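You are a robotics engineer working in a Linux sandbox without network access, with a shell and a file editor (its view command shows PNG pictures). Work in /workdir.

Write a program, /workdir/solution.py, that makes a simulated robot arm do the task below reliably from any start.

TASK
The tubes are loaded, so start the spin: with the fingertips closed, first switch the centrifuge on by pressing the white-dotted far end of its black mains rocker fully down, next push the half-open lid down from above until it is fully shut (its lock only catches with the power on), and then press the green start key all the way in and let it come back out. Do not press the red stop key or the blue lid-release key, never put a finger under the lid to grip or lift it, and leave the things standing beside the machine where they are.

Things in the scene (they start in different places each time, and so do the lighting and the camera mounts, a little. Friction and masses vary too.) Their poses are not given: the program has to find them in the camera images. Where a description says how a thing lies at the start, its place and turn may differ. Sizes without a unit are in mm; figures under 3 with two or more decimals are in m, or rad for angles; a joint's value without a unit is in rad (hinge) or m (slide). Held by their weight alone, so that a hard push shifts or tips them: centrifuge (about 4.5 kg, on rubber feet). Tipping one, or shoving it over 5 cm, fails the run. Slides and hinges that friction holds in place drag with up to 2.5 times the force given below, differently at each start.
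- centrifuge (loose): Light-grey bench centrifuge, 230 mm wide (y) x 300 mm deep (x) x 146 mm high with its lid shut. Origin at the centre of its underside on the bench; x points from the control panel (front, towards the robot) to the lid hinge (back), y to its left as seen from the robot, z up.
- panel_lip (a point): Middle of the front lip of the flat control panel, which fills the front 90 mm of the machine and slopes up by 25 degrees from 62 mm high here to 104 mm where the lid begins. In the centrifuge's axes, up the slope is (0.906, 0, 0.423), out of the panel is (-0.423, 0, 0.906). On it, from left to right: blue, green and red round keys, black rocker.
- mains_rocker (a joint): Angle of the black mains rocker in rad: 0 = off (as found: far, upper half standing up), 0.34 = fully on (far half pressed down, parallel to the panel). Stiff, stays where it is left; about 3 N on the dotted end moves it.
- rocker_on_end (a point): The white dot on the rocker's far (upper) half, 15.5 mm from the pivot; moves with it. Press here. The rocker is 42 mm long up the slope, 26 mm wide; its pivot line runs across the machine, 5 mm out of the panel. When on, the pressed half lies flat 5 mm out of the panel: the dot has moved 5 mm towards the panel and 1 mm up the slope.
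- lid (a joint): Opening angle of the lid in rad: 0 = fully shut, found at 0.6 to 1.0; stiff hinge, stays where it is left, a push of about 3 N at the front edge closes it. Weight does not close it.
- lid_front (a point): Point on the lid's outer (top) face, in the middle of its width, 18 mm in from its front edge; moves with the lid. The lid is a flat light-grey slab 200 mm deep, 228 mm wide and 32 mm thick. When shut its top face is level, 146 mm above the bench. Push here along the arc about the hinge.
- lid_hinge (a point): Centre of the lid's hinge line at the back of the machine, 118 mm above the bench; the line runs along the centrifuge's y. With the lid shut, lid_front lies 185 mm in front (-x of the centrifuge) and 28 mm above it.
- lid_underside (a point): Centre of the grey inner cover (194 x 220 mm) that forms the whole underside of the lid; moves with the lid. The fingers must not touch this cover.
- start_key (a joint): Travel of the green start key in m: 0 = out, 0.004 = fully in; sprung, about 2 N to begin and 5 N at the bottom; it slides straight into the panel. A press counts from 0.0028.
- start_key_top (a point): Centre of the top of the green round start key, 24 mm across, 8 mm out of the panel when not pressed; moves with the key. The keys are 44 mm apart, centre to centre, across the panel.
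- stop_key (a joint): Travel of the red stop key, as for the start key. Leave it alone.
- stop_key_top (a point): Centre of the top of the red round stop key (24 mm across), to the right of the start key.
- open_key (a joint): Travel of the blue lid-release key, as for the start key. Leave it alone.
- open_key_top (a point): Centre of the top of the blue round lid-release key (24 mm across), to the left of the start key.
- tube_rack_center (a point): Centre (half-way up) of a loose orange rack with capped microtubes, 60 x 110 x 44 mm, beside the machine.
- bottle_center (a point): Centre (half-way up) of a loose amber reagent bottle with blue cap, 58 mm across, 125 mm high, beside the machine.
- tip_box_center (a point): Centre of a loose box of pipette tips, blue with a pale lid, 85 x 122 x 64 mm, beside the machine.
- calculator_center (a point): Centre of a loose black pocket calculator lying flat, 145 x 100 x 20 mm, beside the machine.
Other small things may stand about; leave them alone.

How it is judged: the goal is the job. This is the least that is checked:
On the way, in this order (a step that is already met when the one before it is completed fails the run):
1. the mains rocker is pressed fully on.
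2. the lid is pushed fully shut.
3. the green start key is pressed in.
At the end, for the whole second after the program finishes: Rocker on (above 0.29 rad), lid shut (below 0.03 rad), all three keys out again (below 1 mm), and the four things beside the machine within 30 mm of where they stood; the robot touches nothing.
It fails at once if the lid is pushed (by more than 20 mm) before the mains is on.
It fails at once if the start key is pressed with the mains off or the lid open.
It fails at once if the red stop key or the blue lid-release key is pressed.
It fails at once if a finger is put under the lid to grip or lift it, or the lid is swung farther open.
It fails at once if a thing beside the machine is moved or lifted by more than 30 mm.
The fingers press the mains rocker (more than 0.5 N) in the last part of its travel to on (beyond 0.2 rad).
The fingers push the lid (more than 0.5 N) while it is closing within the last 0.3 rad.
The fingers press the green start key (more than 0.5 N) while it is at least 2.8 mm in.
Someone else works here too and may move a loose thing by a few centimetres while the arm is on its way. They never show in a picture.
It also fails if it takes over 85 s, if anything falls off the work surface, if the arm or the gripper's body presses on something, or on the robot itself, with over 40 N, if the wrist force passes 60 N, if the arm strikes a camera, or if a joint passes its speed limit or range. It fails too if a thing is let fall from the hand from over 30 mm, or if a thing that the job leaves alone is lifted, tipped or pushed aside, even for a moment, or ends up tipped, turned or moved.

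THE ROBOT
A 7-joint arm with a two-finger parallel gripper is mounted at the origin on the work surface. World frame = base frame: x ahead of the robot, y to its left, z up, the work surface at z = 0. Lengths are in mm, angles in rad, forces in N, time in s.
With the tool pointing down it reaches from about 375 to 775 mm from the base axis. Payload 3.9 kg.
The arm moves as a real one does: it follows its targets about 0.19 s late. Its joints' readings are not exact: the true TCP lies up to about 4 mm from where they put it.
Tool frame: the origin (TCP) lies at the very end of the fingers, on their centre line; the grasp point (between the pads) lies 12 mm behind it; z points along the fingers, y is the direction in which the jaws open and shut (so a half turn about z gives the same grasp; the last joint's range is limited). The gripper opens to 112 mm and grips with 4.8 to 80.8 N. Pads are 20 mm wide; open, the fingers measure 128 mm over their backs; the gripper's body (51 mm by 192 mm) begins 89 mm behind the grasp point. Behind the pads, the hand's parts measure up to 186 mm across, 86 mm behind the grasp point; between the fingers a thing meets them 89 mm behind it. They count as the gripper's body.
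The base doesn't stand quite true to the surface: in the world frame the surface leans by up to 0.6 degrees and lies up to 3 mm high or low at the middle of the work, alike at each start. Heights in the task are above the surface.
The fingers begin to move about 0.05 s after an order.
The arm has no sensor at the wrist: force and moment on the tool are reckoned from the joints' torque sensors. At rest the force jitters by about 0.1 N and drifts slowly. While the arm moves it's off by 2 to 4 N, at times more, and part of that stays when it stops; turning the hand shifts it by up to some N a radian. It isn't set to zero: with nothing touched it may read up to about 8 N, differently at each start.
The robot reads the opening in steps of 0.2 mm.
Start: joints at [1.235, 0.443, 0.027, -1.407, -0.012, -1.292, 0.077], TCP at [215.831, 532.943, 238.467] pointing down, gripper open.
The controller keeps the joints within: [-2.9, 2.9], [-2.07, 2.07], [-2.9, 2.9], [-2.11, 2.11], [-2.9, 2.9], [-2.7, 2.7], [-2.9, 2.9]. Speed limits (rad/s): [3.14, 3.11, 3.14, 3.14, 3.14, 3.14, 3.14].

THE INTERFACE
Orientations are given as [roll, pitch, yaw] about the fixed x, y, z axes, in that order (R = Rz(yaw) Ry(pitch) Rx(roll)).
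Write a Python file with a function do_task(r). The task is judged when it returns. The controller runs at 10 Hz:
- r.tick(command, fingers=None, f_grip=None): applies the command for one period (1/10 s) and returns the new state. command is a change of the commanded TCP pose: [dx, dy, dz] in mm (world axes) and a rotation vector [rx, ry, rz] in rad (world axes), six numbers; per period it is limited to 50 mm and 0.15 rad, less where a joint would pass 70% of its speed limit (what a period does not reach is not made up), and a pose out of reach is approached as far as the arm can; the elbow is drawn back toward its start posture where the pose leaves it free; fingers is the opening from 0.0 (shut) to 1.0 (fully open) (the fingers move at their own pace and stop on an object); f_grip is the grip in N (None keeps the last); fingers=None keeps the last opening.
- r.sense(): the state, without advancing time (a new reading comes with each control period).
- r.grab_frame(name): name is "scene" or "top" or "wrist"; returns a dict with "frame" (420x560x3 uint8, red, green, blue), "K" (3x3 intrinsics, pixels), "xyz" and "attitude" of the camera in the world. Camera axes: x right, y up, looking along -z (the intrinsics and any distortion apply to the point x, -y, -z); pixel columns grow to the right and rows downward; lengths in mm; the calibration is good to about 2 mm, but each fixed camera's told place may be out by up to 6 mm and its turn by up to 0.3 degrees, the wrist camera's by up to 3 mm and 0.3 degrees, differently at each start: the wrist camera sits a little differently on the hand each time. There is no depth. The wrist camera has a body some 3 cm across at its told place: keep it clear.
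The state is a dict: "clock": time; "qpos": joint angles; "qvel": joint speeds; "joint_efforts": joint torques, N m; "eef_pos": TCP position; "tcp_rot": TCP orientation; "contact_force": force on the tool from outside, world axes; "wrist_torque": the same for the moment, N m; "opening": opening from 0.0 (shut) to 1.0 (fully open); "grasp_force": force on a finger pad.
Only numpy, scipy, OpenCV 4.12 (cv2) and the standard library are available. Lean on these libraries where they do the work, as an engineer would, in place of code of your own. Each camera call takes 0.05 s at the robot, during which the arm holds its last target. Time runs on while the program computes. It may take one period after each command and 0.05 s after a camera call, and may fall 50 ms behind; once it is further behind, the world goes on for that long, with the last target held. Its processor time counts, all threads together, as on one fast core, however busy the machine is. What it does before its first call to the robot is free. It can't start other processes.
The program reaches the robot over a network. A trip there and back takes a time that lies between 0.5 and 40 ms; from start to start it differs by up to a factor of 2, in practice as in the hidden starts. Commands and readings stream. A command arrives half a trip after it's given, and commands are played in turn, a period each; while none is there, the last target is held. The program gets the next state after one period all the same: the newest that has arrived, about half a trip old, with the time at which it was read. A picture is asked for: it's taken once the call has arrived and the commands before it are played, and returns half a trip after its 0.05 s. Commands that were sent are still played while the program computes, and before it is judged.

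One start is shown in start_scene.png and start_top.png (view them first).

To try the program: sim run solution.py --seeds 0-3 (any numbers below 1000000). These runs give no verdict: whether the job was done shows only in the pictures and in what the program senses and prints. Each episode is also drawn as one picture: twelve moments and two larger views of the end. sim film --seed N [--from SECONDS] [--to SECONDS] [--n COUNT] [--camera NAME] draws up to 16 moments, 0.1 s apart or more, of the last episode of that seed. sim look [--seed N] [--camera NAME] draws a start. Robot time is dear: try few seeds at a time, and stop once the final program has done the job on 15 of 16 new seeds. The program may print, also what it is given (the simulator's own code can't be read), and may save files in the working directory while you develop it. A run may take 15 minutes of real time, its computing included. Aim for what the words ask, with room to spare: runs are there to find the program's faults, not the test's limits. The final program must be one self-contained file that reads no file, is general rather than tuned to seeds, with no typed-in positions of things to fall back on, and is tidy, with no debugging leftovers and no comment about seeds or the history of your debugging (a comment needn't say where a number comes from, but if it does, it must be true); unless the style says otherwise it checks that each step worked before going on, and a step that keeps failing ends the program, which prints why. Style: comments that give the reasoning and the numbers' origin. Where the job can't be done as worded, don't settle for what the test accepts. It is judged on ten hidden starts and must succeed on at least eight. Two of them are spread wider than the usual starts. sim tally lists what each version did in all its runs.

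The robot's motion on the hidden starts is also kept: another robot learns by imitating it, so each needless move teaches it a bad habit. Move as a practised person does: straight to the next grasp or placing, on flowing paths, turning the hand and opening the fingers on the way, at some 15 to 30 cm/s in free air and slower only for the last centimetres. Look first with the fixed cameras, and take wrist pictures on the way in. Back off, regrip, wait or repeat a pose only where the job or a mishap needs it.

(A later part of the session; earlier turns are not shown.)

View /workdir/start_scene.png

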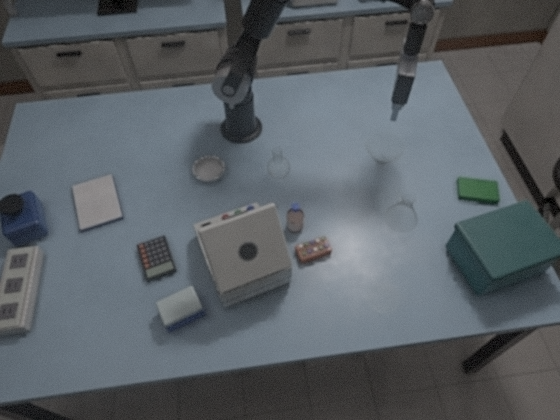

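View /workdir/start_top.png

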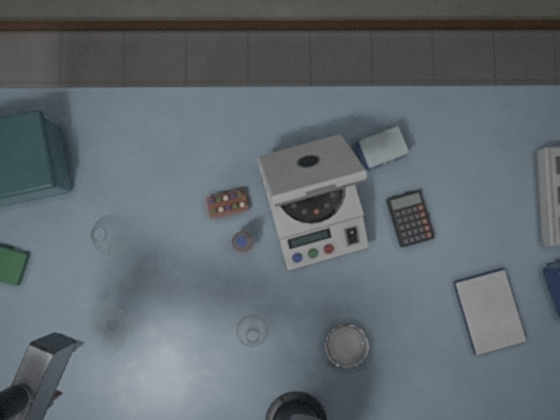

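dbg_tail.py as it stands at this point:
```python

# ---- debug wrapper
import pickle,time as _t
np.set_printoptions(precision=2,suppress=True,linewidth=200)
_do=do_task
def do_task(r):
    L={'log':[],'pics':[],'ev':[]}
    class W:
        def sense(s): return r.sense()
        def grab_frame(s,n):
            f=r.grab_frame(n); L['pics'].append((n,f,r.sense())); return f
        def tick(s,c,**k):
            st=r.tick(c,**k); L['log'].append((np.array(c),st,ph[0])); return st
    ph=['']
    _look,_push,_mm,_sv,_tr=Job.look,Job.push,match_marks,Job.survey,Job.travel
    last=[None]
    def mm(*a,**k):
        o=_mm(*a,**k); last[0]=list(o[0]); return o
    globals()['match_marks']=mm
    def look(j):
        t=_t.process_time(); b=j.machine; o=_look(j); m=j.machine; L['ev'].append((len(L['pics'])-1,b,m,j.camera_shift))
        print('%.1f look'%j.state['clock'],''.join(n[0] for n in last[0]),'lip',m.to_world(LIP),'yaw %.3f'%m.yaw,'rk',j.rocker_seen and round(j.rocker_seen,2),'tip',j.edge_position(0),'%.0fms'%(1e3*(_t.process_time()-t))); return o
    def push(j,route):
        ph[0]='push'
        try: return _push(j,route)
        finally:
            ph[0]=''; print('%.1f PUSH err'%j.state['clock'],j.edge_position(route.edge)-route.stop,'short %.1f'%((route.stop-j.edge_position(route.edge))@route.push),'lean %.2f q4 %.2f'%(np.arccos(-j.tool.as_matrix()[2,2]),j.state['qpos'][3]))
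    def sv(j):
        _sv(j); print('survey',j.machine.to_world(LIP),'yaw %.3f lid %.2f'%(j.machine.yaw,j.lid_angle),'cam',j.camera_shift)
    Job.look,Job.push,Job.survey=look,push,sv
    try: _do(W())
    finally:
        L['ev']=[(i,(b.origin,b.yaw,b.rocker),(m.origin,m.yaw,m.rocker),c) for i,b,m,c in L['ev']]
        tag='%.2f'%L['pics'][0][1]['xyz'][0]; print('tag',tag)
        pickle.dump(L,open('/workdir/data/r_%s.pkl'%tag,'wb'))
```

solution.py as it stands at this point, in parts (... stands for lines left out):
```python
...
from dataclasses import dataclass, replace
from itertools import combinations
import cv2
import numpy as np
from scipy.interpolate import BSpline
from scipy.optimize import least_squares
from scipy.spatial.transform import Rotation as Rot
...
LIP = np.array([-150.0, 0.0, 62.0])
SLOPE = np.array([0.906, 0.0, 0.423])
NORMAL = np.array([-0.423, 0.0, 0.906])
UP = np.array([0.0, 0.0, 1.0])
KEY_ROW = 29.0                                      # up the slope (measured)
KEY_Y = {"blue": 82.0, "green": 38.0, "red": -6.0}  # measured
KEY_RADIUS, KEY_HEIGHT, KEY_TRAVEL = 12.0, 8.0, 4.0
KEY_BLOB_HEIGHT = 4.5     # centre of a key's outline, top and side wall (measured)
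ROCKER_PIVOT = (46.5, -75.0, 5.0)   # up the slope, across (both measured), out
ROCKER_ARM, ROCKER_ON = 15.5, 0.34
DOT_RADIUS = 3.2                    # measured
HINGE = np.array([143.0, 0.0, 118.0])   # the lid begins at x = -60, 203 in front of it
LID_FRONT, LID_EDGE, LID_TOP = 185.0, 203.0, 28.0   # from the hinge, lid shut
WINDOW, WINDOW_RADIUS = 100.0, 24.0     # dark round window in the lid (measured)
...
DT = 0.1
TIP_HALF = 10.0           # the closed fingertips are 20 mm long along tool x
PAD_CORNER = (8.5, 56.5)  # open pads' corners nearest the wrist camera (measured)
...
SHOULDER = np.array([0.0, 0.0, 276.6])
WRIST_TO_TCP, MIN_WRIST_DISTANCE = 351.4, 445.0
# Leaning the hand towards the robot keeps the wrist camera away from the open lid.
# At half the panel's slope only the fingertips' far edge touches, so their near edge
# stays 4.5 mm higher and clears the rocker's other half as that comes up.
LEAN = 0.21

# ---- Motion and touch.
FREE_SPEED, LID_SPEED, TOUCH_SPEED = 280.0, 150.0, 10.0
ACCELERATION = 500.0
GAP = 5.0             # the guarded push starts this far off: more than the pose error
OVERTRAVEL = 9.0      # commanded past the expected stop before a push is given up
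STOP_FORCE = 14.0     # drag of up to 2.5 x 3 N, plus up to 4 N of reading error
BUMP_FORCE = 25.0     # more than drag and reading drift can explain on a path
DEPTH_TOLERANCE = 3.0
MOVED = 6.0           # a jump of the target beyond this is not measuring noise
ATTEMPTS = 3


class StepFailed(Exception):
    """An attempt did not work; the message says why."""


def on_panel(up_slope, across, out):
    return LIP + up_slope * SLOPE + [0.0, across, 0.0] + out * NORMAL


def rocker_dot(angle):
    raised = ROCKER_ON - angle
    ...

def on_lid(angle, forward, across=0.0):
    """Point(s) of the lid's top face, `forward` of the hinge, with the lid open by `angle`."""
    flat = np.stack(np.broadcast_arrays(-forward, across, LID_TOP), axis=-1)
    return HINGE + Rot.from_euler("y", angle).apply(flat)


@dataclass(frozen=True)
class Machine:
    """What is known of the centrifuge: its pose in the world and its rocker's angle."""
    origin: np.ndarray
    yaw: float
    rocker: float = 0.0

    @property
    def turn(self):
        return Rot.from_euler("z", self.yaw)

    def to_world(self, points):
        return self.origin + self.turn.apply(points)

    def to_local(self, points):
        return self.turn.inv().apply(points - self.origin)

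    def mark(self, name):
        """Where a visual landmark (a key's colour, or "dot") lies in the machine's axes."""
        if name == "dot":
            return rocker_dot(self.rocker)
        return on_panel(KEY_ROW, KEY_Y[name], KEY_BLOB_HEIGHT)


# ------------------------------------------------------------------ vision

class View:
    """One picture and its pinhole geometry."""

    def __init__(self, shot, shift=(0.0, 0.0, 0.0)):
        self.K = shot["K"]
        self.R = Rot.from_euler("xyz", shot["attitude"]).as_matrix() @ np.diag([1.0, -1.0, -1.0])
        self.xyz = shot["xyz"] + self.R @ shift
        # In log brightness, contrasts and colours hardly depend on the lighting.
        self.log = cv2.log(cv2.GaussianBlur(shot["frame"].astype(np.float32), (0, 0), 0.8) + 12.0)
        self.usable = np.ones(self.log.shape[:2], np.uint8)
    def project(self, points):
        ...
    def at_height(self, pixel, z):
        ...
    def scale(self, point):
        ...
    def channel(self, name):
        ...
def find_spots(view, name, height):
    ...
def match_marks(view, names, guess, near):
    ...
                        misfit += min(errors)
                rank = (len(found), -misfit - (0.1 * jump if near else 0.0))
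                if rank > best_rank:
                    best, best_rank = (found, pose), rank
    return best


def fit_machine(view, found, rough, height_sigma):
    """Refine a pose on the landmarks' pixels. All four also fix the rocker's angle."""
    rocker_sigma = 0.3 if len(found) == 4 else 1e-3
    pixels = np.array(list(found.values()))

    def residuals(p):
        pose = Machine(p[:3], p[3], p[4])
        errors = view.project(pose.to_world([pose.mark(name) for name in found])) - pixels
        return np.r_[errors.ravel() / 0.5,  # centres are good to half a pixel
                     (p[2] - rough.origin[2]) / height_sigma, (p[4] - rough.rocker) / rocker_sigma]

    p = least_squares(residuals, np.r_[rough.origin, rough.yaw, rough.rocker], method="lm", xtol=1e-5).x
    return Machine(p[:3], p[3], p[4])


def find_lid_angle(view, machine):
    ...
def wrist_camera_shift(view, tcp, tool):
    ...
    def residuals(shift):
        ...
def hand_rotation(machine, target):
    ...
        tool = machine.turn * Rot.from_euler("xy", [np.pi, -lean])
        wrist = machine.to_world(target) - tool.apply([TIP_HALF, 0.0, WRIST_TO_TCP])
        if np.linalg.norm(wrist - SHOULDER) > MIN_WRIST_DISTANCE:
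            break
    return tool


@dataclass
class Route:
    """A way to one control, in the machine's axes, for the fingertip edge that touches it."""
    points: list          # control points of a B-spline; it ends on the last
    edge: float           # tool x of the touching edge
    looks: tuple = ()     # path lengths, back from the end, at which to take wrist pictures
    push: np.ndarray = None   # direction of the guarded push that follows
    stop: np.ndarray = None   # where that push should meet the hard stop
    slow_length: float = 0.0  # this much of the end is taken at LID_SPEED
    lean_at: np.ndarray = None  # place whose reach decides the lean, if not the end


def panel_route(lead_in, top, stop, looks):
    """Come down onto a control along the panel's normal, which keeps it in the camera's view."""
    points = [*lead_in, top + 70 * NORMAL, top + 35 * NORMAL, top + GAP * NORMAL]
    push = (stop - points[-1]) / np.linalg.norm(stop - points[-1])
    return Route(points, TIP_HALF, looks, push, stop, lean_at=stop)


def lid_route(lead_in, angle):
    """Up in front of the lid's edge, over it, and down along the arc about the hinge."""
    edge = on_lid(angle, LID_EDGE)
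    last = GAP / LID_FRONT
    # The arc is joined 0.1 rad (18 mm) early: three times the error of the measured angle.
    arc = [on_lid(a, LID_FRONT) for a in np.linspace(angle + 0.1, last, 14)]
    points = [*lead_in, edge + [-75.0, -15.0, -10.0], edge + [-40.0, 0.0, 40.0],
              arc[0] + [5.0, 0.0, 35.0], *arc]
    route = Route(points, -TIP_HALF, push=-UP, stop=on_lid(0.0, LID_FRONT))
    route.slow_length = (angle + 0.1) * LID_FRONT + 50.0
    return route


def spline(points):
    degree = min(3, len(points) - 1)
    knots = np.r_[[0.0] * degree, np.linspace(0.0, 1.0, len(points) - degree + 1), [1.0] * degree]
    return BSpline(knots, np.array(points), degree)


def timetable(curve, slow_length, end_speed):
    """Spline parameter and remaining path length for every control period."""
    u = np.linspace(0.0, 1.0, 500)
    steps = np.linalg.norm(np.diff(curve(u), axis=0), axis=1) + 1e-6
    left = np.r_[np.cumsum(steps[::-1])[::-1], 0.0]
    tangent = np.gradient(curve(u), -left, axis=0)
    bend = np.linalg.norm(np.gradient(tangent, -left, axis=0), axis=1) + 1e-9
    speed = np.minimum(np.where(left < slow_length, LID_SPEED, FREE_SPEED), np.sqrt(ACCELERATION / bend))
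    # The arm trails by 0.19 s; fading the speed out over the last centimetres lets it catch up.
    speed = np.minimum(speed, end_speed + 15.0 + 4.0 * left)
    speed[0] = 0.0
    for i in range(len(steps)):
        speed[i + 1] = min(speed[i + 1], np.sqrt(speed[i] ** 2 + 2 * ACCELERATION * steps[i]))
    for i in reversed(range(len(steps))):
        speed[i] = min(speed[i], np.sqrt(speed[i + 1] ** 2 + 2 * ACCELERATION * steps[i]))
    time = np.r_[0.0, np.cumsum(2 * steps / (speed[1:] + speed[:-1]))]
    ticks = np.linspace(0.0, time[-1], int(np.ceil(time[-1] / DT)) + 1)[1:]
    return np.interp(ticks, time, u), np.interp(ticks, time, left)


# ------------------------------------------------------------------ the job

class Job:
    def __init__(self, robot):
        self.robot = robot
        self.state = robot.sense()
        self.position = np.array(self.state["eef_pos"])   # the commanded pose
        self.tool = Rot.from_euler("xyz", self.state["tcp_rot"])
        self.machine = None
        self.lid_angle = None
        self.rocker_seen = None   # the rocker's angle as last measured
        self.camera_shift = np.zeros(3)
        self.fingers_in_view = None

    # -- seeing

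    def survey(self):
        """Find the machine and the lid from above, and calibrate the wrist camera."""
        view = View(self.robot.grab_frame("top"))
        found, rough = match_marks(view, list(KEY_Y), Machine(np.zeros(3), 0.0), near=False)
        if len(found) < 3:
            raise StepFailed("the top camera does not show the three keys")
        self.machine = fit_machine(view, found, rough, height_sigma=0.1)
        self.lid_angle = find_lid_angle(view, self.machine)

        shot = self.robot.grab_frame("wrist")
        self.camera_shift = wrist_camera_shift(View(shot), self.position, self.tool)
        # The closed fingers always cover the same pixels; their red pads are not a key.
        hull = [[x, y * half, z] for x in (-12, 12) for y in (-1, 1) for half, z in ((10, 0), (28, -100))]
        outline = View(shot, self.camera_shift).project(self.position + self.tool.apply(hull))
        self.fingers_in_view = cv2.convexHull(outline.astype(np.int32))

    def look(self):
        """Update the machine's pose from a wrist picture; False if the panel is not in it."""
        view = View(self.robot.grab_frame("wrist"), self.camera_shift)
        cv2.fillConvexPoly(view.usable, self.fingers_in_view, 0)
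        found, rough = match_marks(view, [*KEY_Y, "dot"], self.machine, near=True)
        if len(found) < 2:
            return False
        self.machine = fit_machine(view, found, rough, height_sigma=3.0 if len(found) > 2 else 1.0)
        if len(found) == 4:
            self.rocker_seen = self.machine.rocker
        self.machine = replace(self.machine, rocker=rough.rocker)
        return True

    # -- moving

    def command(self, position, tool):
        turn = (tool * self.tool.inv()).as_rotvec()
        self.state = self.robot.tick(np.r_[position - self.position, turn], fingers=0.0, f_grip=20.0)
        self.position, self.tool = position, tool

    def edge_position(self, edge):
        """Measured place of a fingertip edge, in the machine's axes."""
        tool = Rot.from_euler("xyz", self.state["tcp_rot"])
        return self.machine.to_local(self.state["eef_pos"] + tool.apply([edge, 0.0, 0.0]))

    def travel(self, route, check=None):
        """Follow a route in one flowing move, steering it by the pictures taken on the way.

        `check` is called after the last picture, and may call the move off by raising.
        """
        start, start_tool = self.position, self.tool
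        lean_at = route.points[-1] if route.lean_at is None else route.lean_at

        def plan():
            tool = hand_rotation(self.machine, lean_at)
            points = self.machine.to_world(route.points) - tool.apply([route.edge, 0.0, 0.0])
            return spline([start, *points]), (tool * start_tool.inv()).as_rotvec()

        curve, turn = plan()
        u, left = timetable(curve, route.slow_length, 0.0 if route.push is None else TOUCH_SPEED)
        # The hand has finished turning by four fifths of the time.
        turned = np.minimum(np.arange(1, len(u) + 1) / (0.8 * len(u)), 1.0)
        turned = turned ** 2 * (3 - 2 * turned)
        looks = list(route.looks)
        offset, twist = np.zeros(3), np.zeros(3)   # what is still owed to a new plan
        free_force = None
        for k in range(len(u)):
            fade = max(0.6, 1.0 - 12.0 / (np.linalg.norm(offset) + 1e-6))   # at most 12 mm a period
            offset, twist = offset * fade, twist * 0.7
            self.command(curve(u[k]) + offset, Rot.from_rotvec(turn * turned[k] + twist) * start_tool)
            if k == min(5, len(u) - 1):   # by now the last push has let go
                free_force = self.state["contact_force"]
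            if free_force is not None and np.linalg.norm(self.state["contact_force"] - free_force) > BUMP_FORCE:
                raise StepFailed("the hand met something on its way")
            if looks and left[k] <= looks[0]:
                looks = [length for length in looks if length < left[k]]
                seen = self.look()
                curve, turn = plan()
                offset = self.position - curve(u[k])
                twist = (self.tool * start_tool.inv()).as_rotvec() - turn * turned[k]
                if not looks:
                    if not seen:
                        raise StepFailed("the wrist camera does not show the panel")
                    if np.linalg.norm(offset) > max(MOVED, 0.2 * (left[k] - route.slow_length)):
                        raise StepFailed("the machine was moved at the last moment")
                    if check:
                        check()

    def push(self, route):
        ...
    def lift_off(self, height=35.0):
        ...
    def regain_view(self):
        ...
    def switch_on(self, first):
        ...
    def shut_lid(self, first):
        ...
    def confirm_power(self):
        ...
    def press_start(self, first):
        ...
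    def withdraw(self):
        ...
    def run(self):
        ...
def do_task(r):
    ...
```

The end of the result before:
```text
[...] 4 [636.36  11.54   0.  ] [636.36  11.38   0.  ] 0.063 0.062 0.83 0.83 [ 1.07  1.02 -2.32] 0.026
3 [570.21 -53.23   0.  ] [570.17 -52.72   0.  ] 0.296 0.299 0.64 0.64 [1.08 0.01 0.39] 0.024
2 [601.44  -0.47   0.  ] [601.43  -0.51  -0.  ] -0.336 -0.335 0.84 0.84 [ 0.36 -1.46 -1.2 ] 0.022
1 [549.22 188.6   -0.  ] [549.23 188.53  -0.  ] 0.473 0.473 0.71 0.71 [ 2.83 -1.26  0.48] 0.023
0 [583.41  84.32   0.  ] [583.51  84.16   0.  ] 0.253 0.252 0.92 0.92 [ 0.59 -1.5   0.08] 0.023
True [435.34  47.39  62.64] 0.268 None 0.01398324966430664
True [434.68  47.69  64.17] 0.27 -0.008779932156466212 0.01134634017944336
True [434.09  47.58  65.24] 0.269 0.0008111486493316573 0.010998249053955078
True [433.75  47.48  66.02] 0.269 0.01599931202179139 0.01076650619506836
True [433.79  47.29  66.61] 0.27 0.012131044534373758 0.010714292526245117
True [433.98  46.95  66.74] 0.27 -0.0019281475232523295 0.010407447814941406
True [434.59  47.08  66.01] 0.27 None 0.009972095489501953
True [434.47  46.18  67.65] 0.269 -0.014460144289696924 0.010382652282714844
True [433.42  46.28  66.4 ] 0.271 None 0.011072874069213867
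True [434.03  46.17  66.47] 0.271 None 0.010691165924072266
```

```bash
cd /workdir; cat solution.py dbg_tail.py > dbg.py; sim run dbg.py --seeds 0
cat > lg.py <<'E'
import pickle,sys,glob,os,cv2,numpy as np
np.set_printoptions(precision=1,suppress=True,linewidth=200)
f='data/r_%s.pkl'%sys.argv[1] if len(sys.argv)>1 else max(glob.glob('data/r_*'),key=os.path.getmtime)
L=pickle.load(open(f,'rb'));c=np.array([215.63,532.64,237.82]);p=c
for d,s,ph in L['log']:
    c=c+d[:3];print('%.2f'%s['clock'],ph.ljust(4),s['eef_pos'],'v %3.0f'%(np.linalg.norm(d[:3])*10),'e',c-s['eef_pos'],'F',s['contact_force'])
t=[p[1]['frame'][...,::-1] for p in L['pics']][2:]
while len(t)%3: t.append(t[0]*0)
cv2.imwrite('pics/b.png',np.vstack([np.hstack(t[i:i+3]) for i in range(0,len(t),3)]))
E
python3 lg.py
```

```text
seed 0: ran (7.88 s)
  peaks (forces smoothed over 0.04 s; joint_speed as a share of its limit): {'wrist_N': 29.38, 'joint_speed': 0.22}
  printed:
    survey [438.19  46.77  62.  ] yaw 0.253 lid 0.92 cam [ 0.58 -1.5   0.03]
    2.2 look bgrd lip [434.74  47.43  64.93] yaw 0.269 rk 0.01 tip [-153.71   96.34  218.37] 15ms
    2.7 look bgrd lip [433.83  47.02  66.13] yaw 0.269 rk 0.02 tip [-142.1    -6.92  192.09] 15ms
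    3.1 look grd lip [433.61  46.53  66.26] yaw 0.270 rk 0.02 tip [-132.44  -63.61  154.55] 16ms
    5.1 PUSH err [ 2.05  0.22 -1.03] short -1.9 lean 0.21 q4 -1.93
    6.1 look bd lip [433.98  46.19  66.72] yaw 0.272 rk None tip [-70.76 -46.38 208.01] 15ms
    6.5 look  lip [433.98  46.19  66.72] yaw 0.272 rk None tip [-27.14 -20.88 281.71] 15ms
    Stopped: the wrist camera does not show the panel
    tag 490.00
seed 0 drawn, picture: /workdir/pics/film_10_0.png
1 run
0.25      [215.6 532.7 237.8] v  38 e [ 1.7 -3.4 -0. ] F [ 1.8  1.4 -2.3]
0.35      [215.6 532.7 237.9] v  61 e [ 4.3 -8.9 -0.1] F [ 1.9  1.5 -2.4]
0.45      [215.9 531.8 237.7] v 119 e [  9.3 -18.7   0. ] F [ 1.5  1.7 -2.6]
0.55      [218.8 525.5 237.4] v 168 e [ 13.7 -27.6   0.2] F [ 0.9  1.9 -3.2]
0.65      [224.2 514.8 237.6] v 217 e [ 17.8 -36.3  -0.3] F [ 1.8  2.6 -1.9]
0.75      [231.9 500.1 238. ] v 262 e [ 21.6 -45.2  -1. ] F [ 1.9  3.4 -3.5]
0.85      [241.1 481.9 238.1] v 275 e [ 24.3 -51.7  -1.6] F [ 2.7  2.1 -1.9]
0.95      [252.1 460.  238.1] v 275 e [ 25.4 -54.6  -2. ] F [ 1.9  1.4 -2.6]
1.05      [263.8 436.3 237.9] v 275 e [ 25.5 -55.7  -2.5] F [ 2.4  2.1 -3.6]
1.15      [275.8 411.9 237.5] v 275 e [ 25.5 -56.   -3. ] F [ 2.9  1.3 -3.3]
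1.25      [287.8 387.3 237. ] v 275 e [ 25.4 -56.1  -3.4] F [ 2.7  0.3 -1.6]
1.35      [299.6 362.7 236.2] v 275 e [ 25.5 -56.3  -3.7] F [ 2.6  0.4 -2.6]
1.45      [311.1 338.2 235.2] v 275 e [ 25.7 -56.5  -4.1] F [ 3.7  1.1 -2.7]
1.55      [322.7 313.7 234. ] v 275 e [ 26.  -56.9  -4.4] F [ 3.1  1.3 -3. ]
1.65      [334.4 289.1 232.6] v 275 e [ 26.  -57.1  -4.8] F [ 6.1  2.2 -4.1]
1.75      [346.4 264.  230.8] v 275 e [ 25.7 -56.7  -5.2] F [ 4.7  1.8 -4.3]
1.85      [358.6 238.8 229.1] v 275 e [ 25.1 -56.3  -5.9] F [ 4.7  0.1 -2.4]
1.95      [371.  213.1 227.2] v 275 e [ 24.2 -55.4  -6.9] F [ 5.5  1.7 -2.9]
2.05      [382.6 188.3 224.8] v 275 e [ 24.  -55.3  -8. ] F [ 5.6 -0.  -2.7]
2.15      [394.  163.7 222.6] v 275 e [ 23.9 -55.5 -10. ] F [ 4.5  1.1 -3. ]
2.25      [405.5 139.3 221.3] v 275 e [ 23.5 -55.6 -13.9] F [ 3.9 -0.5 -1.1]
2.43      [423.7  97.4 214.5] v 264 e [ 14.9 -37.7 -12.7] F [ 5.1 -1.5 -1.2]
2.53      [429.3  82.4 210.6] v 265 e [ 18.8 -46.  -17.3] F [ 4.5 -0.4 -0.8]
2.63      [435.7  63.4 204.5] v 232 e [ 20.1 -45.9 -22.3] F [ 6.5 -1.1 -1.8]
2.73      [443.3  42.5 196.2] v 227 e [ 19.7 -40.6 -28.8] F [ 5.3 -2.1 -2.5]
2.92      [456.    8.5 177.7] v 205 e [ 14.  -18.3 -25.7] F [ 6.6 -1.2 -2.3]
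3.02      [461.   -1.8 169.7] v 169 e [ 15.4 -13.7 -32.2] F [ 5.4 -1.3 -2.3]
3.12      [467.5 -10.1 158.8] v 139 e [ 14.5  -6.7 -33.9] F [ 6.2 -1.5 -2.3]
3.30      [478.1 -18.4 136.9] v  95 e [  7.8   2.  -20.7] F [ 4.9 -1.4 -2.3]
3.40      [481.5 -18.2 128.6] v  64 e [  7.    2.3 -18.2] F [ 4.  -1.5 -1.1]
3.50      [484.9 -17.1 120.6] v  44 e [  5.3   1.5 -14.3] F [ 3.8  0.1 -1. ]
3.60      [487.6 -16.1 113.8] v  30 e [  3.8   0.9 -10.1] F [ 4.5 -1.2 -2.8]
3.70 push [489.6 -15.6 108.9] v  10 e [ 2.3  0.5 -6.1] F [ 5.  -1.1 -2.9]
3.80 push [490.9 -15.2 105.9] v  10 e [ 1.5  0.2 -3.9] F [ 5.1 -1.8 -2.5]
3.90 push [491.9 -15.  104.2] v  10 e [ 1.   0.1 -3.1] F [ 5.1 -2.1 -2.2]
4.00 push [492.6 -14.8 103.2] v  10 e [ 0.7  0.1 -3. ] F [ 4.2 -1.1 -1.7]
4.10 push [493.2 -14.6 102.3] v  10 e [ 0.6  0.  -2.9] F [ 4.5 -0.8 -1.8]
4.20 push [493.7 -14.4 101.3] v  10 e [ 0.6 -0.  -2.8] F [ 4.8 -0.3 -1.6]
4.30 push [494.2 -14.2 100.4] v  10 e [ 0.6 -0.1 -2.8] F [ 5.9 -0.8 -2.3]
4.40 push [494.7 -14.1  99.5] v  10 e [ 0.5 -0.1 -2.8] F [ 4.8 -1.2 -3. ]
4.50 push [495.2 -14.   98.8] v  10 e [ 0.5 -0.  -2.9] F [ 4.4 -1.2  1.3]
4.60 push [495.8 -13.8  98. ] v  10 e [ 0.4 -0.1 -3. ] F [ 4.5 -1.3  1.7]
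4.70 push [496.5 -13.6  97.1] v  10 e [ 0.3 -0.1 -2.9] F [ 4.4 -0.9  2.1]
4.80 push [497.1 -13.5  96.2] v  10 e [ 0.1 -0.2 -2.9] F [ 4.7 -1.2  1.7]
4.90 push [497.5 -13.3  95.3] v  10 e [ 0.2 -0.2 -2.9] F [ 5.1 -1.3  1.6]
5.00 push [497.9 -13.2  94.4] v  10 e [ 0.2 -0.2 -2.8] F [ 4.8 -1.5  1.4]
5.10 push [498.2 -13.1  93.9] v  10 e [ 0.5 -0.1 -3.2] F [ 0.5 -1.5 15.3]
5.20      [498.3 -13.2  93.6] v  34 e [-0.9 -0.3  0.2] F [-3.5 -2.  24.4]
5.30      [498.4 -13.1  93.5] v  66 e [-2.8 -0.5  6.6] F [-4.  -1.9 26.4]
5.40      [498.3 -13.4  93.7] v 124 e [-4.3  0.8 18.7] F [ 1.4  3.8 16.5]
5.50      [495.1 -13.3  96.1] v 173 e [-0.6  4.2 33.2] F [ 5.4 -2.2 -4. ]
5.60      [491.4 -11.9 106. ] v 223 e [ 6.9  9.3 44.5] F [ 3.9 -0.8 -2.9]
5.70      [493.4  -9.  123.3] v 269 e [12.1 15.6 51.4] F [ 5.6 -2.9 -3.9]
5.80      [497.3  -2.8 143.3] v 279 e [17.4 20.1 55.5] F [ 4.2 -0.8 -3.3]
5.90      [504.1   5.8 165.7] v 279 e [21.1 22.8 56.4] F [ 4.4 -3.2 -1.9]
6.00      [512.7  13.7 189.3] v 279 e [23.6 26.5 55.5] F [ 5.8 -0.2 -3. ]
6.10      [522.8  22.8 212.7] v 279 e [25.2 29.2 54.6] F [ 5.  -0.2 -3.2]
6.28      [542.   42.5 250.7] v 280 e [18.1 21.  39.1] F [ 6.2 -0.3 -2.2]
6.38      [548.1  49.2 265.8] v 250 e [23.6 24.5 43.6] F [ 5.4 -2.4 -2.1]
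6.48      [557.9  59.  286.4] v 200 e [25.  22.8 37.3] F [ 5.2 -1.9 -0.8]
```

View /workdir/pics/b.png

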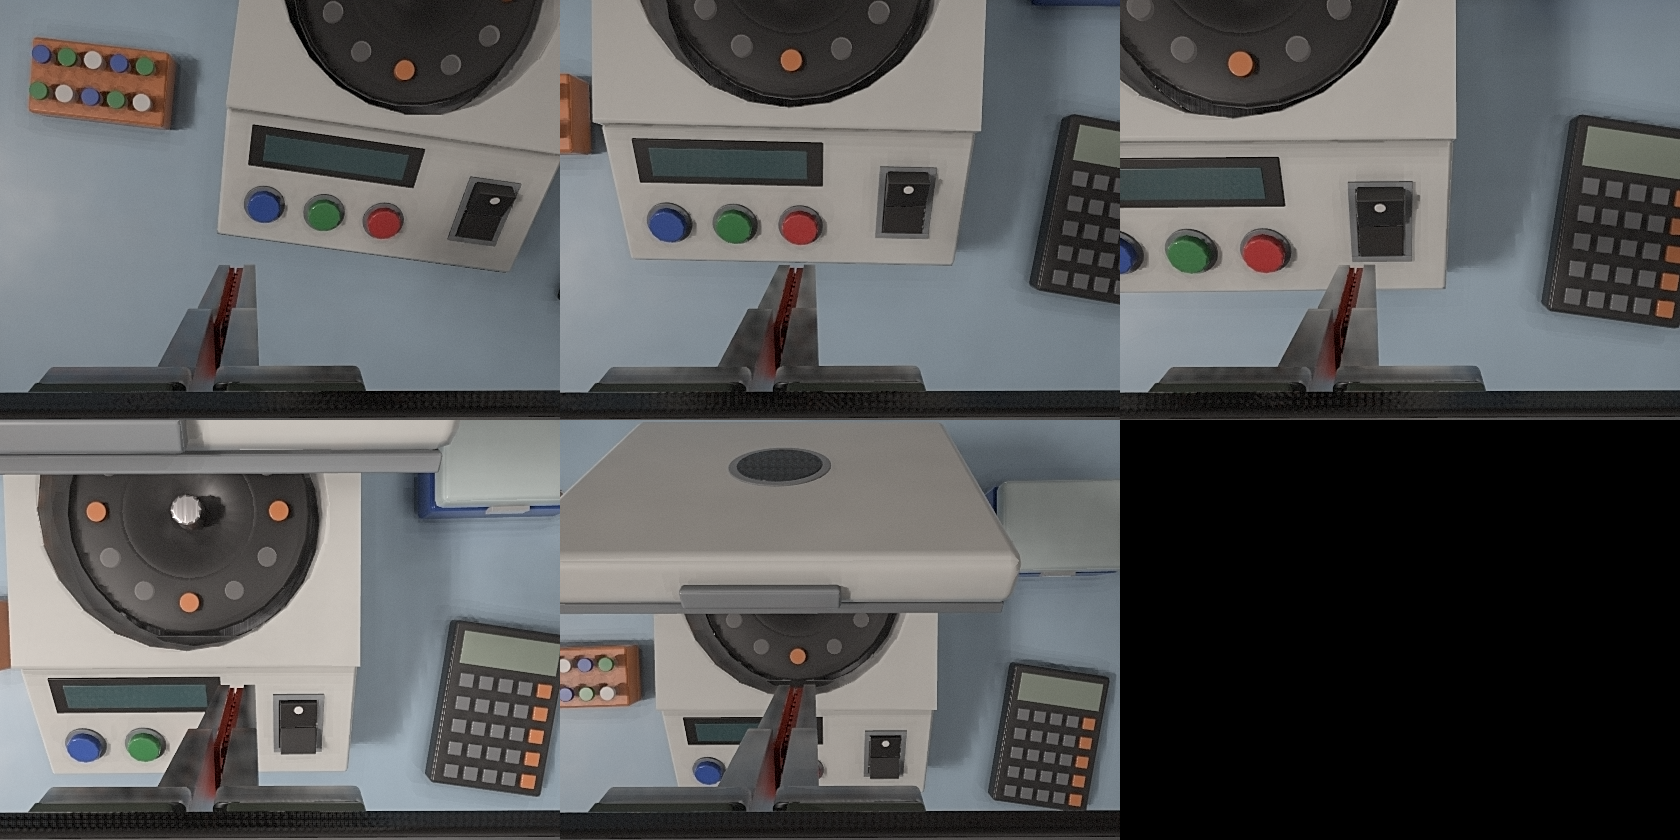

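```bash
cd /workdir; cat > ed.py <<'E'
s=open('solution.py').read()
def rep(a,b):
    global s
    assert s.count(a)==1,a
    s=s.replace(a,b)
rep('''FREE_SPEED, LID_SPEED, TOUCH_SPEED = 280.0, 150.0, 10.0
''','''FREE_SPEED, LID_SPEED = 280.0, 150.0
# On a hard stop the force rises by some 20 N/mm, and the arm trails its target by 0.19 s.
# So the speed fades with the distance left, at FADE per second, down to TOUCH_SPEED.
FADE, TOUCH_SPEED = 4.0, 6.0
''')
rep('GAP = 5.0 ','GAP = 6.0 ')
rep('OVERTRAVEL = 9.0 ','OVERTRAVEL = 8.0 ')
rep('STOP_FORCE = 14.0 ','STOP_FORCE = 12.0 ')
rep('''def on_panel(''','''class PowerStillOff(StepFailed):
    """The rocker turned out not to be on, so the job must go back to it."""


def on_panel(''')
rep('''def fit_machine(view, found, rough, height_sigma):
    """Refine a pose on the landmarks' pixels. All four also fix the rocker's angle."""
    rocker_sigma = 0.3 if len(found) == 4 else 1e-3
''','''def fit_machine(view, found, rough, height_sigma, free_rocker=False):
    """Refine a pose, and if asked the rocker's angle, on the landmarks' pixels."""
    rocker_sigma = 1.0 if free_rocker else 1e-3
''')
a=s.index('@dataclass\nclass Route'); b=s.index('def spline(')
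s=s[:a]+'''@dataclass
class Route:
    """A way to one control, in the machine's axes, for the fingertip edge that touches it."""
    points: list              # control points of a B-spline, which ends on the last
    edge: float = 0.0         # tool x of the touching edge
    looks: tuple = ()         # path lengths for wrist pictures; negative: back from the end
    stop: np.ndarray = None   # where the push that follows should meet the hard stop
    slow_length: float = 0.0  # this much of the end is taken at LID_SPEED


def panel_route(lead_in, top, stop, looks):
    """Come down onto a control from the robot's side, which keeps it in the camera's view."""
    points = [*lead_in, top + [-20.0, 0.0, 65.0], top + 32.0 * NORMAL, top + GAP * NORMAL]
    return Route(points, TIP_HALF, looks, stop)


def lid_route(lead_in, angle, looks):
    """Up in front of the lid's edge, over it, and down along the arc about the hinge.

    The lid's face always rises towards the robot, so the fingertips' near edge touches it.
    """
    edge = on_lid(angle, LID_EDGE)
    # The arc is joined 0.1 rad (18 mm) early, to allow for the error of the measured angle.
    arc = [on_lid(a, LID_FRONT) for a in np.linspace(angle + 0.1, GAP / LID_FRONT, 14)]
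    over = [edge + [-80.0, -30.0, -15.0], edge + [-45.0, -5.0, 40.0], arc[0] + [5.0, 0.0, 35.0]]
    return Route([*lead_in, *over, *arc], -TIP_HALF, looks, on_lid(0.0, LID_FRONT),
                 slow_length=(angle + 0.1) * LID_FRONT + 50.0)


'''+s[b:]
rep('''def timetable(curve, slow_length, end_speed):
    """Spline parameter and remaining path length for every control period."""''','''def timetable(curve, slow_length):
    """Spline parameter and path length still to go, for the start and after every period."""''')
rep('''    # The arm trails by 0.19 s; fading the speed out over the last centimetres lets it catch up.
    speed = np.minimum(speed, end_speed + 15.0 + 4.0 * left)
''','''    speed = np.minimum(speed, FADE * (left + GAP))
''')
rep('+ 1)[1:]\n','+ 1)\n')
rep('''        self.rocker_seen = None   # the rocker's angle as last measured
''','''        self.rocker_known = True   # false from a touch until the dot has been seen again
''')
a=s.index('        self.machine = fit_machine(view, found, rough, height_sigma=3.0'); b=s.index('    # -- moving')
s=s[:a]+'''        measure_rocker = not self.rocker_known and len(found) > 2 and "dot" in found
        self.machine = fit_machine(view, found, rough, 3.0 if len(found) > 2 else 1.0, measure_rocker)
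        self.rocker_known |= measure_rocker
        return True

'''+s[b:]
a=s.index('    def travel(')
s=s[:a]+'''    def travel(self, route, on_look=None):
        """Follow a route in one flowing move, steering it by the pictures taken on the way.

        `on_look(seen, last)` is told how each picture went, and may call the move off.
        """
        start, start_tool = self.position, self.tool

        def plan():
            tool = self.tool if route.stop is None else hand_rotation(self.machine, route.stop)
            points = self.machine.to_world(route.points) - tool.apply([route.edge, 0.0, 0.0])
            return spline([start, *points]), (tool * start_tool.inv()).as_rotvec()

        curve, turn = plan()
        u, left = timetable(curve, route.slow_length)
        turned = np.minimum(np.linspace(0.0, 1.25, len(u)), 1.0)   # done at 4/5 of the time
        turned = turned ** 2 * (3 - 2 * turned)
        looks = sorted({int(np.argmax(left <= (-at if at < 0 else left[0] - at))) for at in route.looks})
        offset, twist = np.zeros(3), np.zeros(3)   # where the hand is, relative to a new plan
        free_force = None
        k = 1
        while k < len(u):
            offset = offset * max(0.6, 1.0 - 15.0 / (np.linalg.norm(offset) + 1e-6))   # up to 150 mm/s
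            twist = twist * 0.7
            self.command(curve(u[k]) + offset, Rot.from_rotvec(turn * turned[k] + twist) * start_tool)
            if k == 6:   # by now the previous push has let go
                free_force = self.state["contact_force"]
            if k > 6 and np.linalg.norm(self.state["contact_force"] - free_force) > BUMP_FORCE:
                raise StepFailed("the hand met something on its way")
            if k in looks:
                looks.remove(k)
                seen = self.look()
                curve, turn = plan()
                offset = self.position - curve(u[k])
                twist = (self.tool * start_tool.inv()).as_rotvec() - turn * turned[k]
                on_look(seen, not looks)
            # After a late jump of the target, line up again before going any nearer.
            if np.linalg.norm(offset) < max(MOVED, 0.3 * (left[k] - route.slow_length)):
                k += 1

    def push(self, route):
        """Push on from the end of a route until the hard stop is felt where it belongs."""
        way = route.stop - route.points[-1]
        left = np.linalg.norm(way)
        way = way / left
        direction = self.machine.turn.apply(way)
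        free_force = self.state["contact_force"]   # the reading is not zeroed, and drifts
        while left > -OVERTRAVEL:
            step = DT * max(TOUCH_SPEED, 0.7 * FADE * left)
            left -= step
            self.command(self.position + step * direction, self.tool)
            if (free_force - self.state["contact_force"]) @ direction > STOP_FORCE:
                short = (route.stop - self.edge_position(route.edge)) @ way
                if abs(short) > DEPTH_TOLERANCE + 3:
                    raise StepFailed(f"a stop was felt {short:+.1f} mm from its place")
                return
        raise StepFailed("no stop was felt")

    def regain_view(self):
        """After a mishap: draw back, rise to where the whole panel shows, and find it again."""
        clear = self.edge_position(0.0) + 35.0 * NORMAL
        viewpoint = on_panel(KEY_ROW, -10.0, 0.0) + [-20.0, 0.0, 140.0]
        self.travel(Route([clear, [viewpoint[0], clear[1], max(clear[2], viewpoint[2])], viewpoint]))
        self.need_panel(self.look(), True)

    @staticmethod
    def need_panel(seen, last):
        if last and not seen:
            raise StepFailed("the wrist camera does not show the panel")

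    def need_power(self, seen, last):
        """The lid may be touched only once the dot has been seen in its "on" place."""
        if self.rocker_known and self.machine.rocker < ROCKER_SEEN_ON:
            raise PowerStillOff(f"the rocker stands at only {self.machine.rocker:.2f} rad")
        if last and not self.rocker_known:
            raise StepFailed("the rocker was not seen after the press")

    # -- the steps; on a retry the hand comes from regain_view()

    def switch_on(self, retry):
        # From the start pose, keep its height, above the glassware, until over the panel.
        lead_in = [] if retry else [np.array([-135.0, 40.0, self.position[2]])]
        route = panel_route(lead_in, rocker_dot(0.0), rocker_dot(ROCKER_ON), (-190.0, -95.0, -22.0))
        if retry:
            route.looks = route.looks[-1:]
        self.travel(route, self.need_panel)
        self.rocker_known = False
        self.push(route)
        self.machine = replace(self.machine, rocker=ROCKER_ON)

    def shut_lid(self, retry):
        # A failed push leaves the lid no wider open than it was, so the same arc serves again.
        lead_in = [] if retry else [self.edge_position(-TIP_HALF) + 55.0 * NORMAL]
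        route = lid_route(lead_in, self.lid_angle, (10.0,) if retry else (85.0, 160.0))
        self.travel(route, self.need_power)
        self.push(route)

    def press_start(self, retry):
        top = on_panel(KEY_ROW, KEY_Y["green"], KEY_HEIGHT)
        here = self.edge_position(TIP_HALF)
        lead_in = [] if retry else [here + [-5.0, 0.0, 25.0], here + [-70.0, 20.0, 30.0]]
        route = panel_route(lead_in, top, top - KEY_TRAVEL * NORMAL, (-65.0, -22.0))
        self.travel(route, self.need_panel)
        self.push(route)

    def withdraw(self):
        """Leave along the panel's normal, which lets the key spring back, and rise clear."""
        clear = self.edge_position(0.0) + 30.0 * NORMAL
        self.travel(Route([clear, clear + 35.0 * UP]))

    def run(self):
        self.survey()
        steps = (self.switch_on, self.shut_lid, self.press_start)
        failures = [0] * len(steps)
        i, retry = 0, False
        while i < len(steps):
            try:
                if retry:
                    self.regain_view()
                steps[i](retry)
                i, retry = i + 1, False
            except StepFailed as reason:
                if isinstance(reason, PowerStillOff):
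                    i = 0
                print(f"{steps[i].__name__}: {reason}")
                failures[i] += 1
                retry = True
                if failures[i] == ATTEMPTS:
                    self.withdraw()
                    raise StepFailed(f"{steps[i].__name__} failed {ATTEMPTS} times") from reason
        self.withdraw()


def do_task(r):
    try:
        Job(r).run()
    except StepFailed as reason:
        print("Stopped:", reason)
    else:
        print("Mains on, lid shut, start key pressed and released.")
'''
rep('DEPTH_TOLERANCE = 3.0\n','DEPTH_TOLERANCE = 3.0\nROCKER_SEEN_ON = 0.24\n')
open('solution.py','w').write(s)
s=open('dbg_tail.py').read()
rep("j.rocker_seen and round(j.rocker_seen,2)","j.rocker_known,round(m.rocker,2)")
rep("(route.stop-j.edge_position(route.edge))@route.push","(route.stop-j.edge_position(route.edge))@(route.stop-route.points[-1])/np.linalg.norm(route.stop-route.points[-1])")
rep("    try: _do(W())\n","    try:\n        _do(W()); [r.tick(np.zeros(6)) for _ in range(3)]; W().grab_frame('wrist')\n")
open('dbg_tail.py','w').write(s)
E
python3 ed.py
cat > rp.py <<'E'
import pickle,sys,glob,os
from solution import *
np.set_printoptions(precision=1,suppress=True,linewidth=200)
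L=pickle.load(open('data/r_%s.pkl'%sys.argv[1],'rb'))
class R:
    def sense(s): return L['pics'][0][2]
    def grab_frame(s,n): return L['pics'][0 if n=='top' else 1][1]
j=Job(R());j.survey();t=[]
for i,b,m,c in L['ev']:
    v=View(L['pics'][i][1],c);cv2.fillConvexPoly(v.usable,j.fingers_in_view,0);M=Machine(*m)
    im=L['pics'][i][1]['frame'][...,::-1].copy();cv2.polylines(im,[j.fingers_in_view],True,(0,255,255))
    for n in [*KEY_Y,'dot']:
        for p in find_spots(v,n,M.to_world(M.mark(n))[2]): cv2.circle(im,tuple(int(x) for x in p),5,{'blue':(255,200,0),'green':(0,255,0),'red':(200,0,255),'dot':(0,255,255)}[n],1)
    t.append(im)
while len(t)%3: t.append(t[0]*0)
cv2.imwrite('pics/b.png',np.vstack([np.hstack(t[i:i+3]) for i in range(0,len(t),3)]))
E
python3 rp.py 490.00
cat > clr.py <<'E'
# offline clearance check of planned routes with an ideal arm
from solution import *
np.set_printoptions(precision=0,suppress=True,linewidth=200)
def boxd(P,lo,hi): return np.linalg.norm(np.maximum(0,np.maximum(np.array(lo)-P,P-np.array(hi))),axis=-1)
def grid(x,y,z): return np.array(np.meshgrid(x,y,z)).reshape(3,-1).T
FIN=np.vstack([grid([-10,0,10],[-8,8],np.linspace(0,-50,11)),grid([-14,14],[-22,22],np.linspace(-50,-90,6))])
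BODY=grid([-26,0,26],np.linspace(-96,96,9),np.linspace(-95,-190,8));CAM=np.array([[82.7,18.7,-189.7]])
for cx,cy,yaw in [(580,80,.25),(530,0,-.6),(520,200,.8),(520,-100,-.6),(680,150,.3),(560,-120,.5)]:
  for th in (.55,.7,.85,1.05):
    class R:
        def sense(s): return {'eef_pos':np.array([215.6,532.6,237.8]),'tcp_rot':[np.pi,0,1.186],'contact_force':np.zeros(3)}
    j=Job(R());j.machine=Machine(np.array([cx,cy,0.]),yaw);j.lid_angle=th;tr=[]
    def cmd(p,t): j.position,j.tool=p,t;j.state={'eef_pos':p,'tcp_rot':t.as_euler('xyz'),'contact_force':np.zeros(3)};tr.append((p,t))
    j.command=cmd
    def look(): j.rocker_known=True;return True
    j.look=look
    def push(r): cmd(j.position+j.machine.turn.apply(r.stop-r.points[-1]),j.tool)
    j.push=push;o=[]
    for st in (j.switch_on,j.shut_lid,j.press_start):
        tr.clear();st(False);a=0 if st==j.press_start else th;D=[]
        for p,t in tr:
            f=lambda X:boxd(Rot.from_euler('y',-a).apply(j.machine.to_local(p+t.apply(X))-HINGE),(-210,-114,-6),(0,114,28)).min() if True else 0
            D.append((f(FIN),f(BODY),f(CAM),np.linalg.norm(p-t.apply([0,0,351.4])-SHOULDER),*j.machine.to_local(p)))
        D=np.array(D)
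        if st==j.shut_lid:
            n=np.argmax(D[:,6]);o.append((D[:n+1,:4].min(0),len(D)))
        else: o.append((D[3:,:4].min(0),len(D)))
    print(cx,cy,yaw,th,*o)
E
python3 clr.py
```

View /workdir/pics/b.png

```text
580 80 0.25 0.55 (array([ 83.,  67.,  60., 453.]), 33) (array([ 33.,  67.,  63., 455.]), 30) (array([ 24.,  57., 127., 444.]), 17)
580 80 0.25 0.7 (array([109.,  89.,  62., 453.]), 33) (array([ 32.,  82.,  65., 455.]), 33) (array([ 24.,  57., 127., 444.]), 17)
580 80 0.25 0.85 (array([135., 115.,  68., 453.]), 33) (array([ 29.,  85.,  70., 455.]), 36) (array([ 24.,  57., 127., 444.]), 17)
580 80 0.25 1.05 (array([173., 153.,  98., 453.]), 33) (array([ 26.,  87.,  99., 455.]), 40) (array([ 24.,  57., 127., 444.]), 17)
530 0 -0.6 0.55 (array([ 62.,  34.,  28., 447.]), 32) (array([ 32.,  37.,  31., 447.]), 30) (array([ 23.,  63., 131., 447.]), 17)
530 0 -0.6 0.7 (array([ 87.,  51.,  13., 447.]), 32) (array([ 31.,  53.,  17., 447.]), 33) (array([ 23.,  63., 131., 447.]), 17)
530 0 -0.6 0.85 (array([113.,  71.,  15., 447.]), 32) (array([ 28.,  67.,  18., 447.]), 36) (array([ 23.,  63., 131., 447.]), 17)
530 0 -0.6 1.05 (array([150., 105.,  51., 447.]), 32) (array([ 25.,  70.,  51., 447.]), 40) (array([ 23.,  63., 131., 447.]), 17)
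520 200 0.8 0.55 (array([ 48.,  67.,  60., 465.]), 31) (array([ 33.,  67.,  63., 476.]), 30) (array([ 24.,  50., 122., 445.]), 17)
520 200 0.8 0.7 (array([ 67.,  65.,  62., 465.]), 31) (array([ 32.,  82.,  65., 476.]), 33) (array([ 24.,  50., 122., 445.]), 17)
520 200 0.8 0.85 (array([ 81.,  66.,  68., 465.]), 31) (array([ 29.,  85.,  70., 477.]), 36) (array([ 24.,  50., 122., 445.]), 17)
520 200 0.8 1.05 (array([114.,  74.,  98., 465.]), 31) (array([ 26.,  87.,  99., 477.]), 40) (array([ 24.,  50., 122., 445.]), 17)
520 -100 -0.6 0.55 (array([ 63.,  37.,  29., 445.]), 35) (array([ 32.,  39.,  32., 445.]), 30) (array([ 24.,  54., 124., 445.]), 17)
520 -100 -0.6 0.7 (array([ 88.,  54.,  17., 445.]), 35) (array([ 32.,  56.,  21., 445.]), 33) (array([ 24.,  54., 124., 445.]), 17)
520 -100 -0.6 0.85 (array([114.,  75.,  19., 445.]), 35) (array([ 28.,  68.,  22., 446.]), 36) (array([ 24.,  54., 124., 445.]), 17)
520 -100 -0.6 1.05 (array([152., 109.,  54., 445.]), 35) (array([ 25.,  71.,  54., 446.]), 40) (array([ 24.,  54., 124., 445.]), 17)
680 150 0.3 0.55 (array([ 83.,  67.,  60., 542.]), 33) (array([ 33.,  67.,  63., 554.]), 30) (array([ 22.,  69., 135., 504.]), 17)
680 150 0.3 0.7 (array([109.,  89.,  62., 542.]), 33) (array([ 32.,  82.,  65., 554.]), 33) (array([ 22.,  69., 135., 504.]), 17)
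680 150 0.3 0.85 (array([135., 115.,  68., 542.]), 33) (array([ 29.,  85.,  70., 554.]), 36) (array([ 22.,  69., 135., 504.]), 17)
680 150 0.3 1.05 (array([173., 153.,  98., 542.]), 33) (array([ 26.,  87.,  99., 554.]), 40) (array([ 22.,  69., 135., 504.]), 17)
560 -120 0.5 0.55 (array([ 67.,  67.,  60., 433.]), 41) (array([ 33.,  67.,  63., 540.]), 30) (array([ 23.,  62., 130., 446.]), 17)
560 -120 0.5 0.7 (array([ 87.,  89.,  62., 433.]), 41) (array([ 32.,  82.,  65., 540.]), 33) (array([ 23.,  62., 130., 446.]), 17)
560 -120 0.5 0.85 (array([106.,  91.,  68., 433.]), 41) (array([ 29.,  85.,  70., 540.]), 36) (array([ 23.,  62., 130., 446.]), 17)
560 -120 0.5 1.05 (array([140., 111.,  98., 433.]), 41) (array([ 26.,  87.,  99., 540.]), 40) (array([ 23.,  62., 130., 446.]), 17)
```

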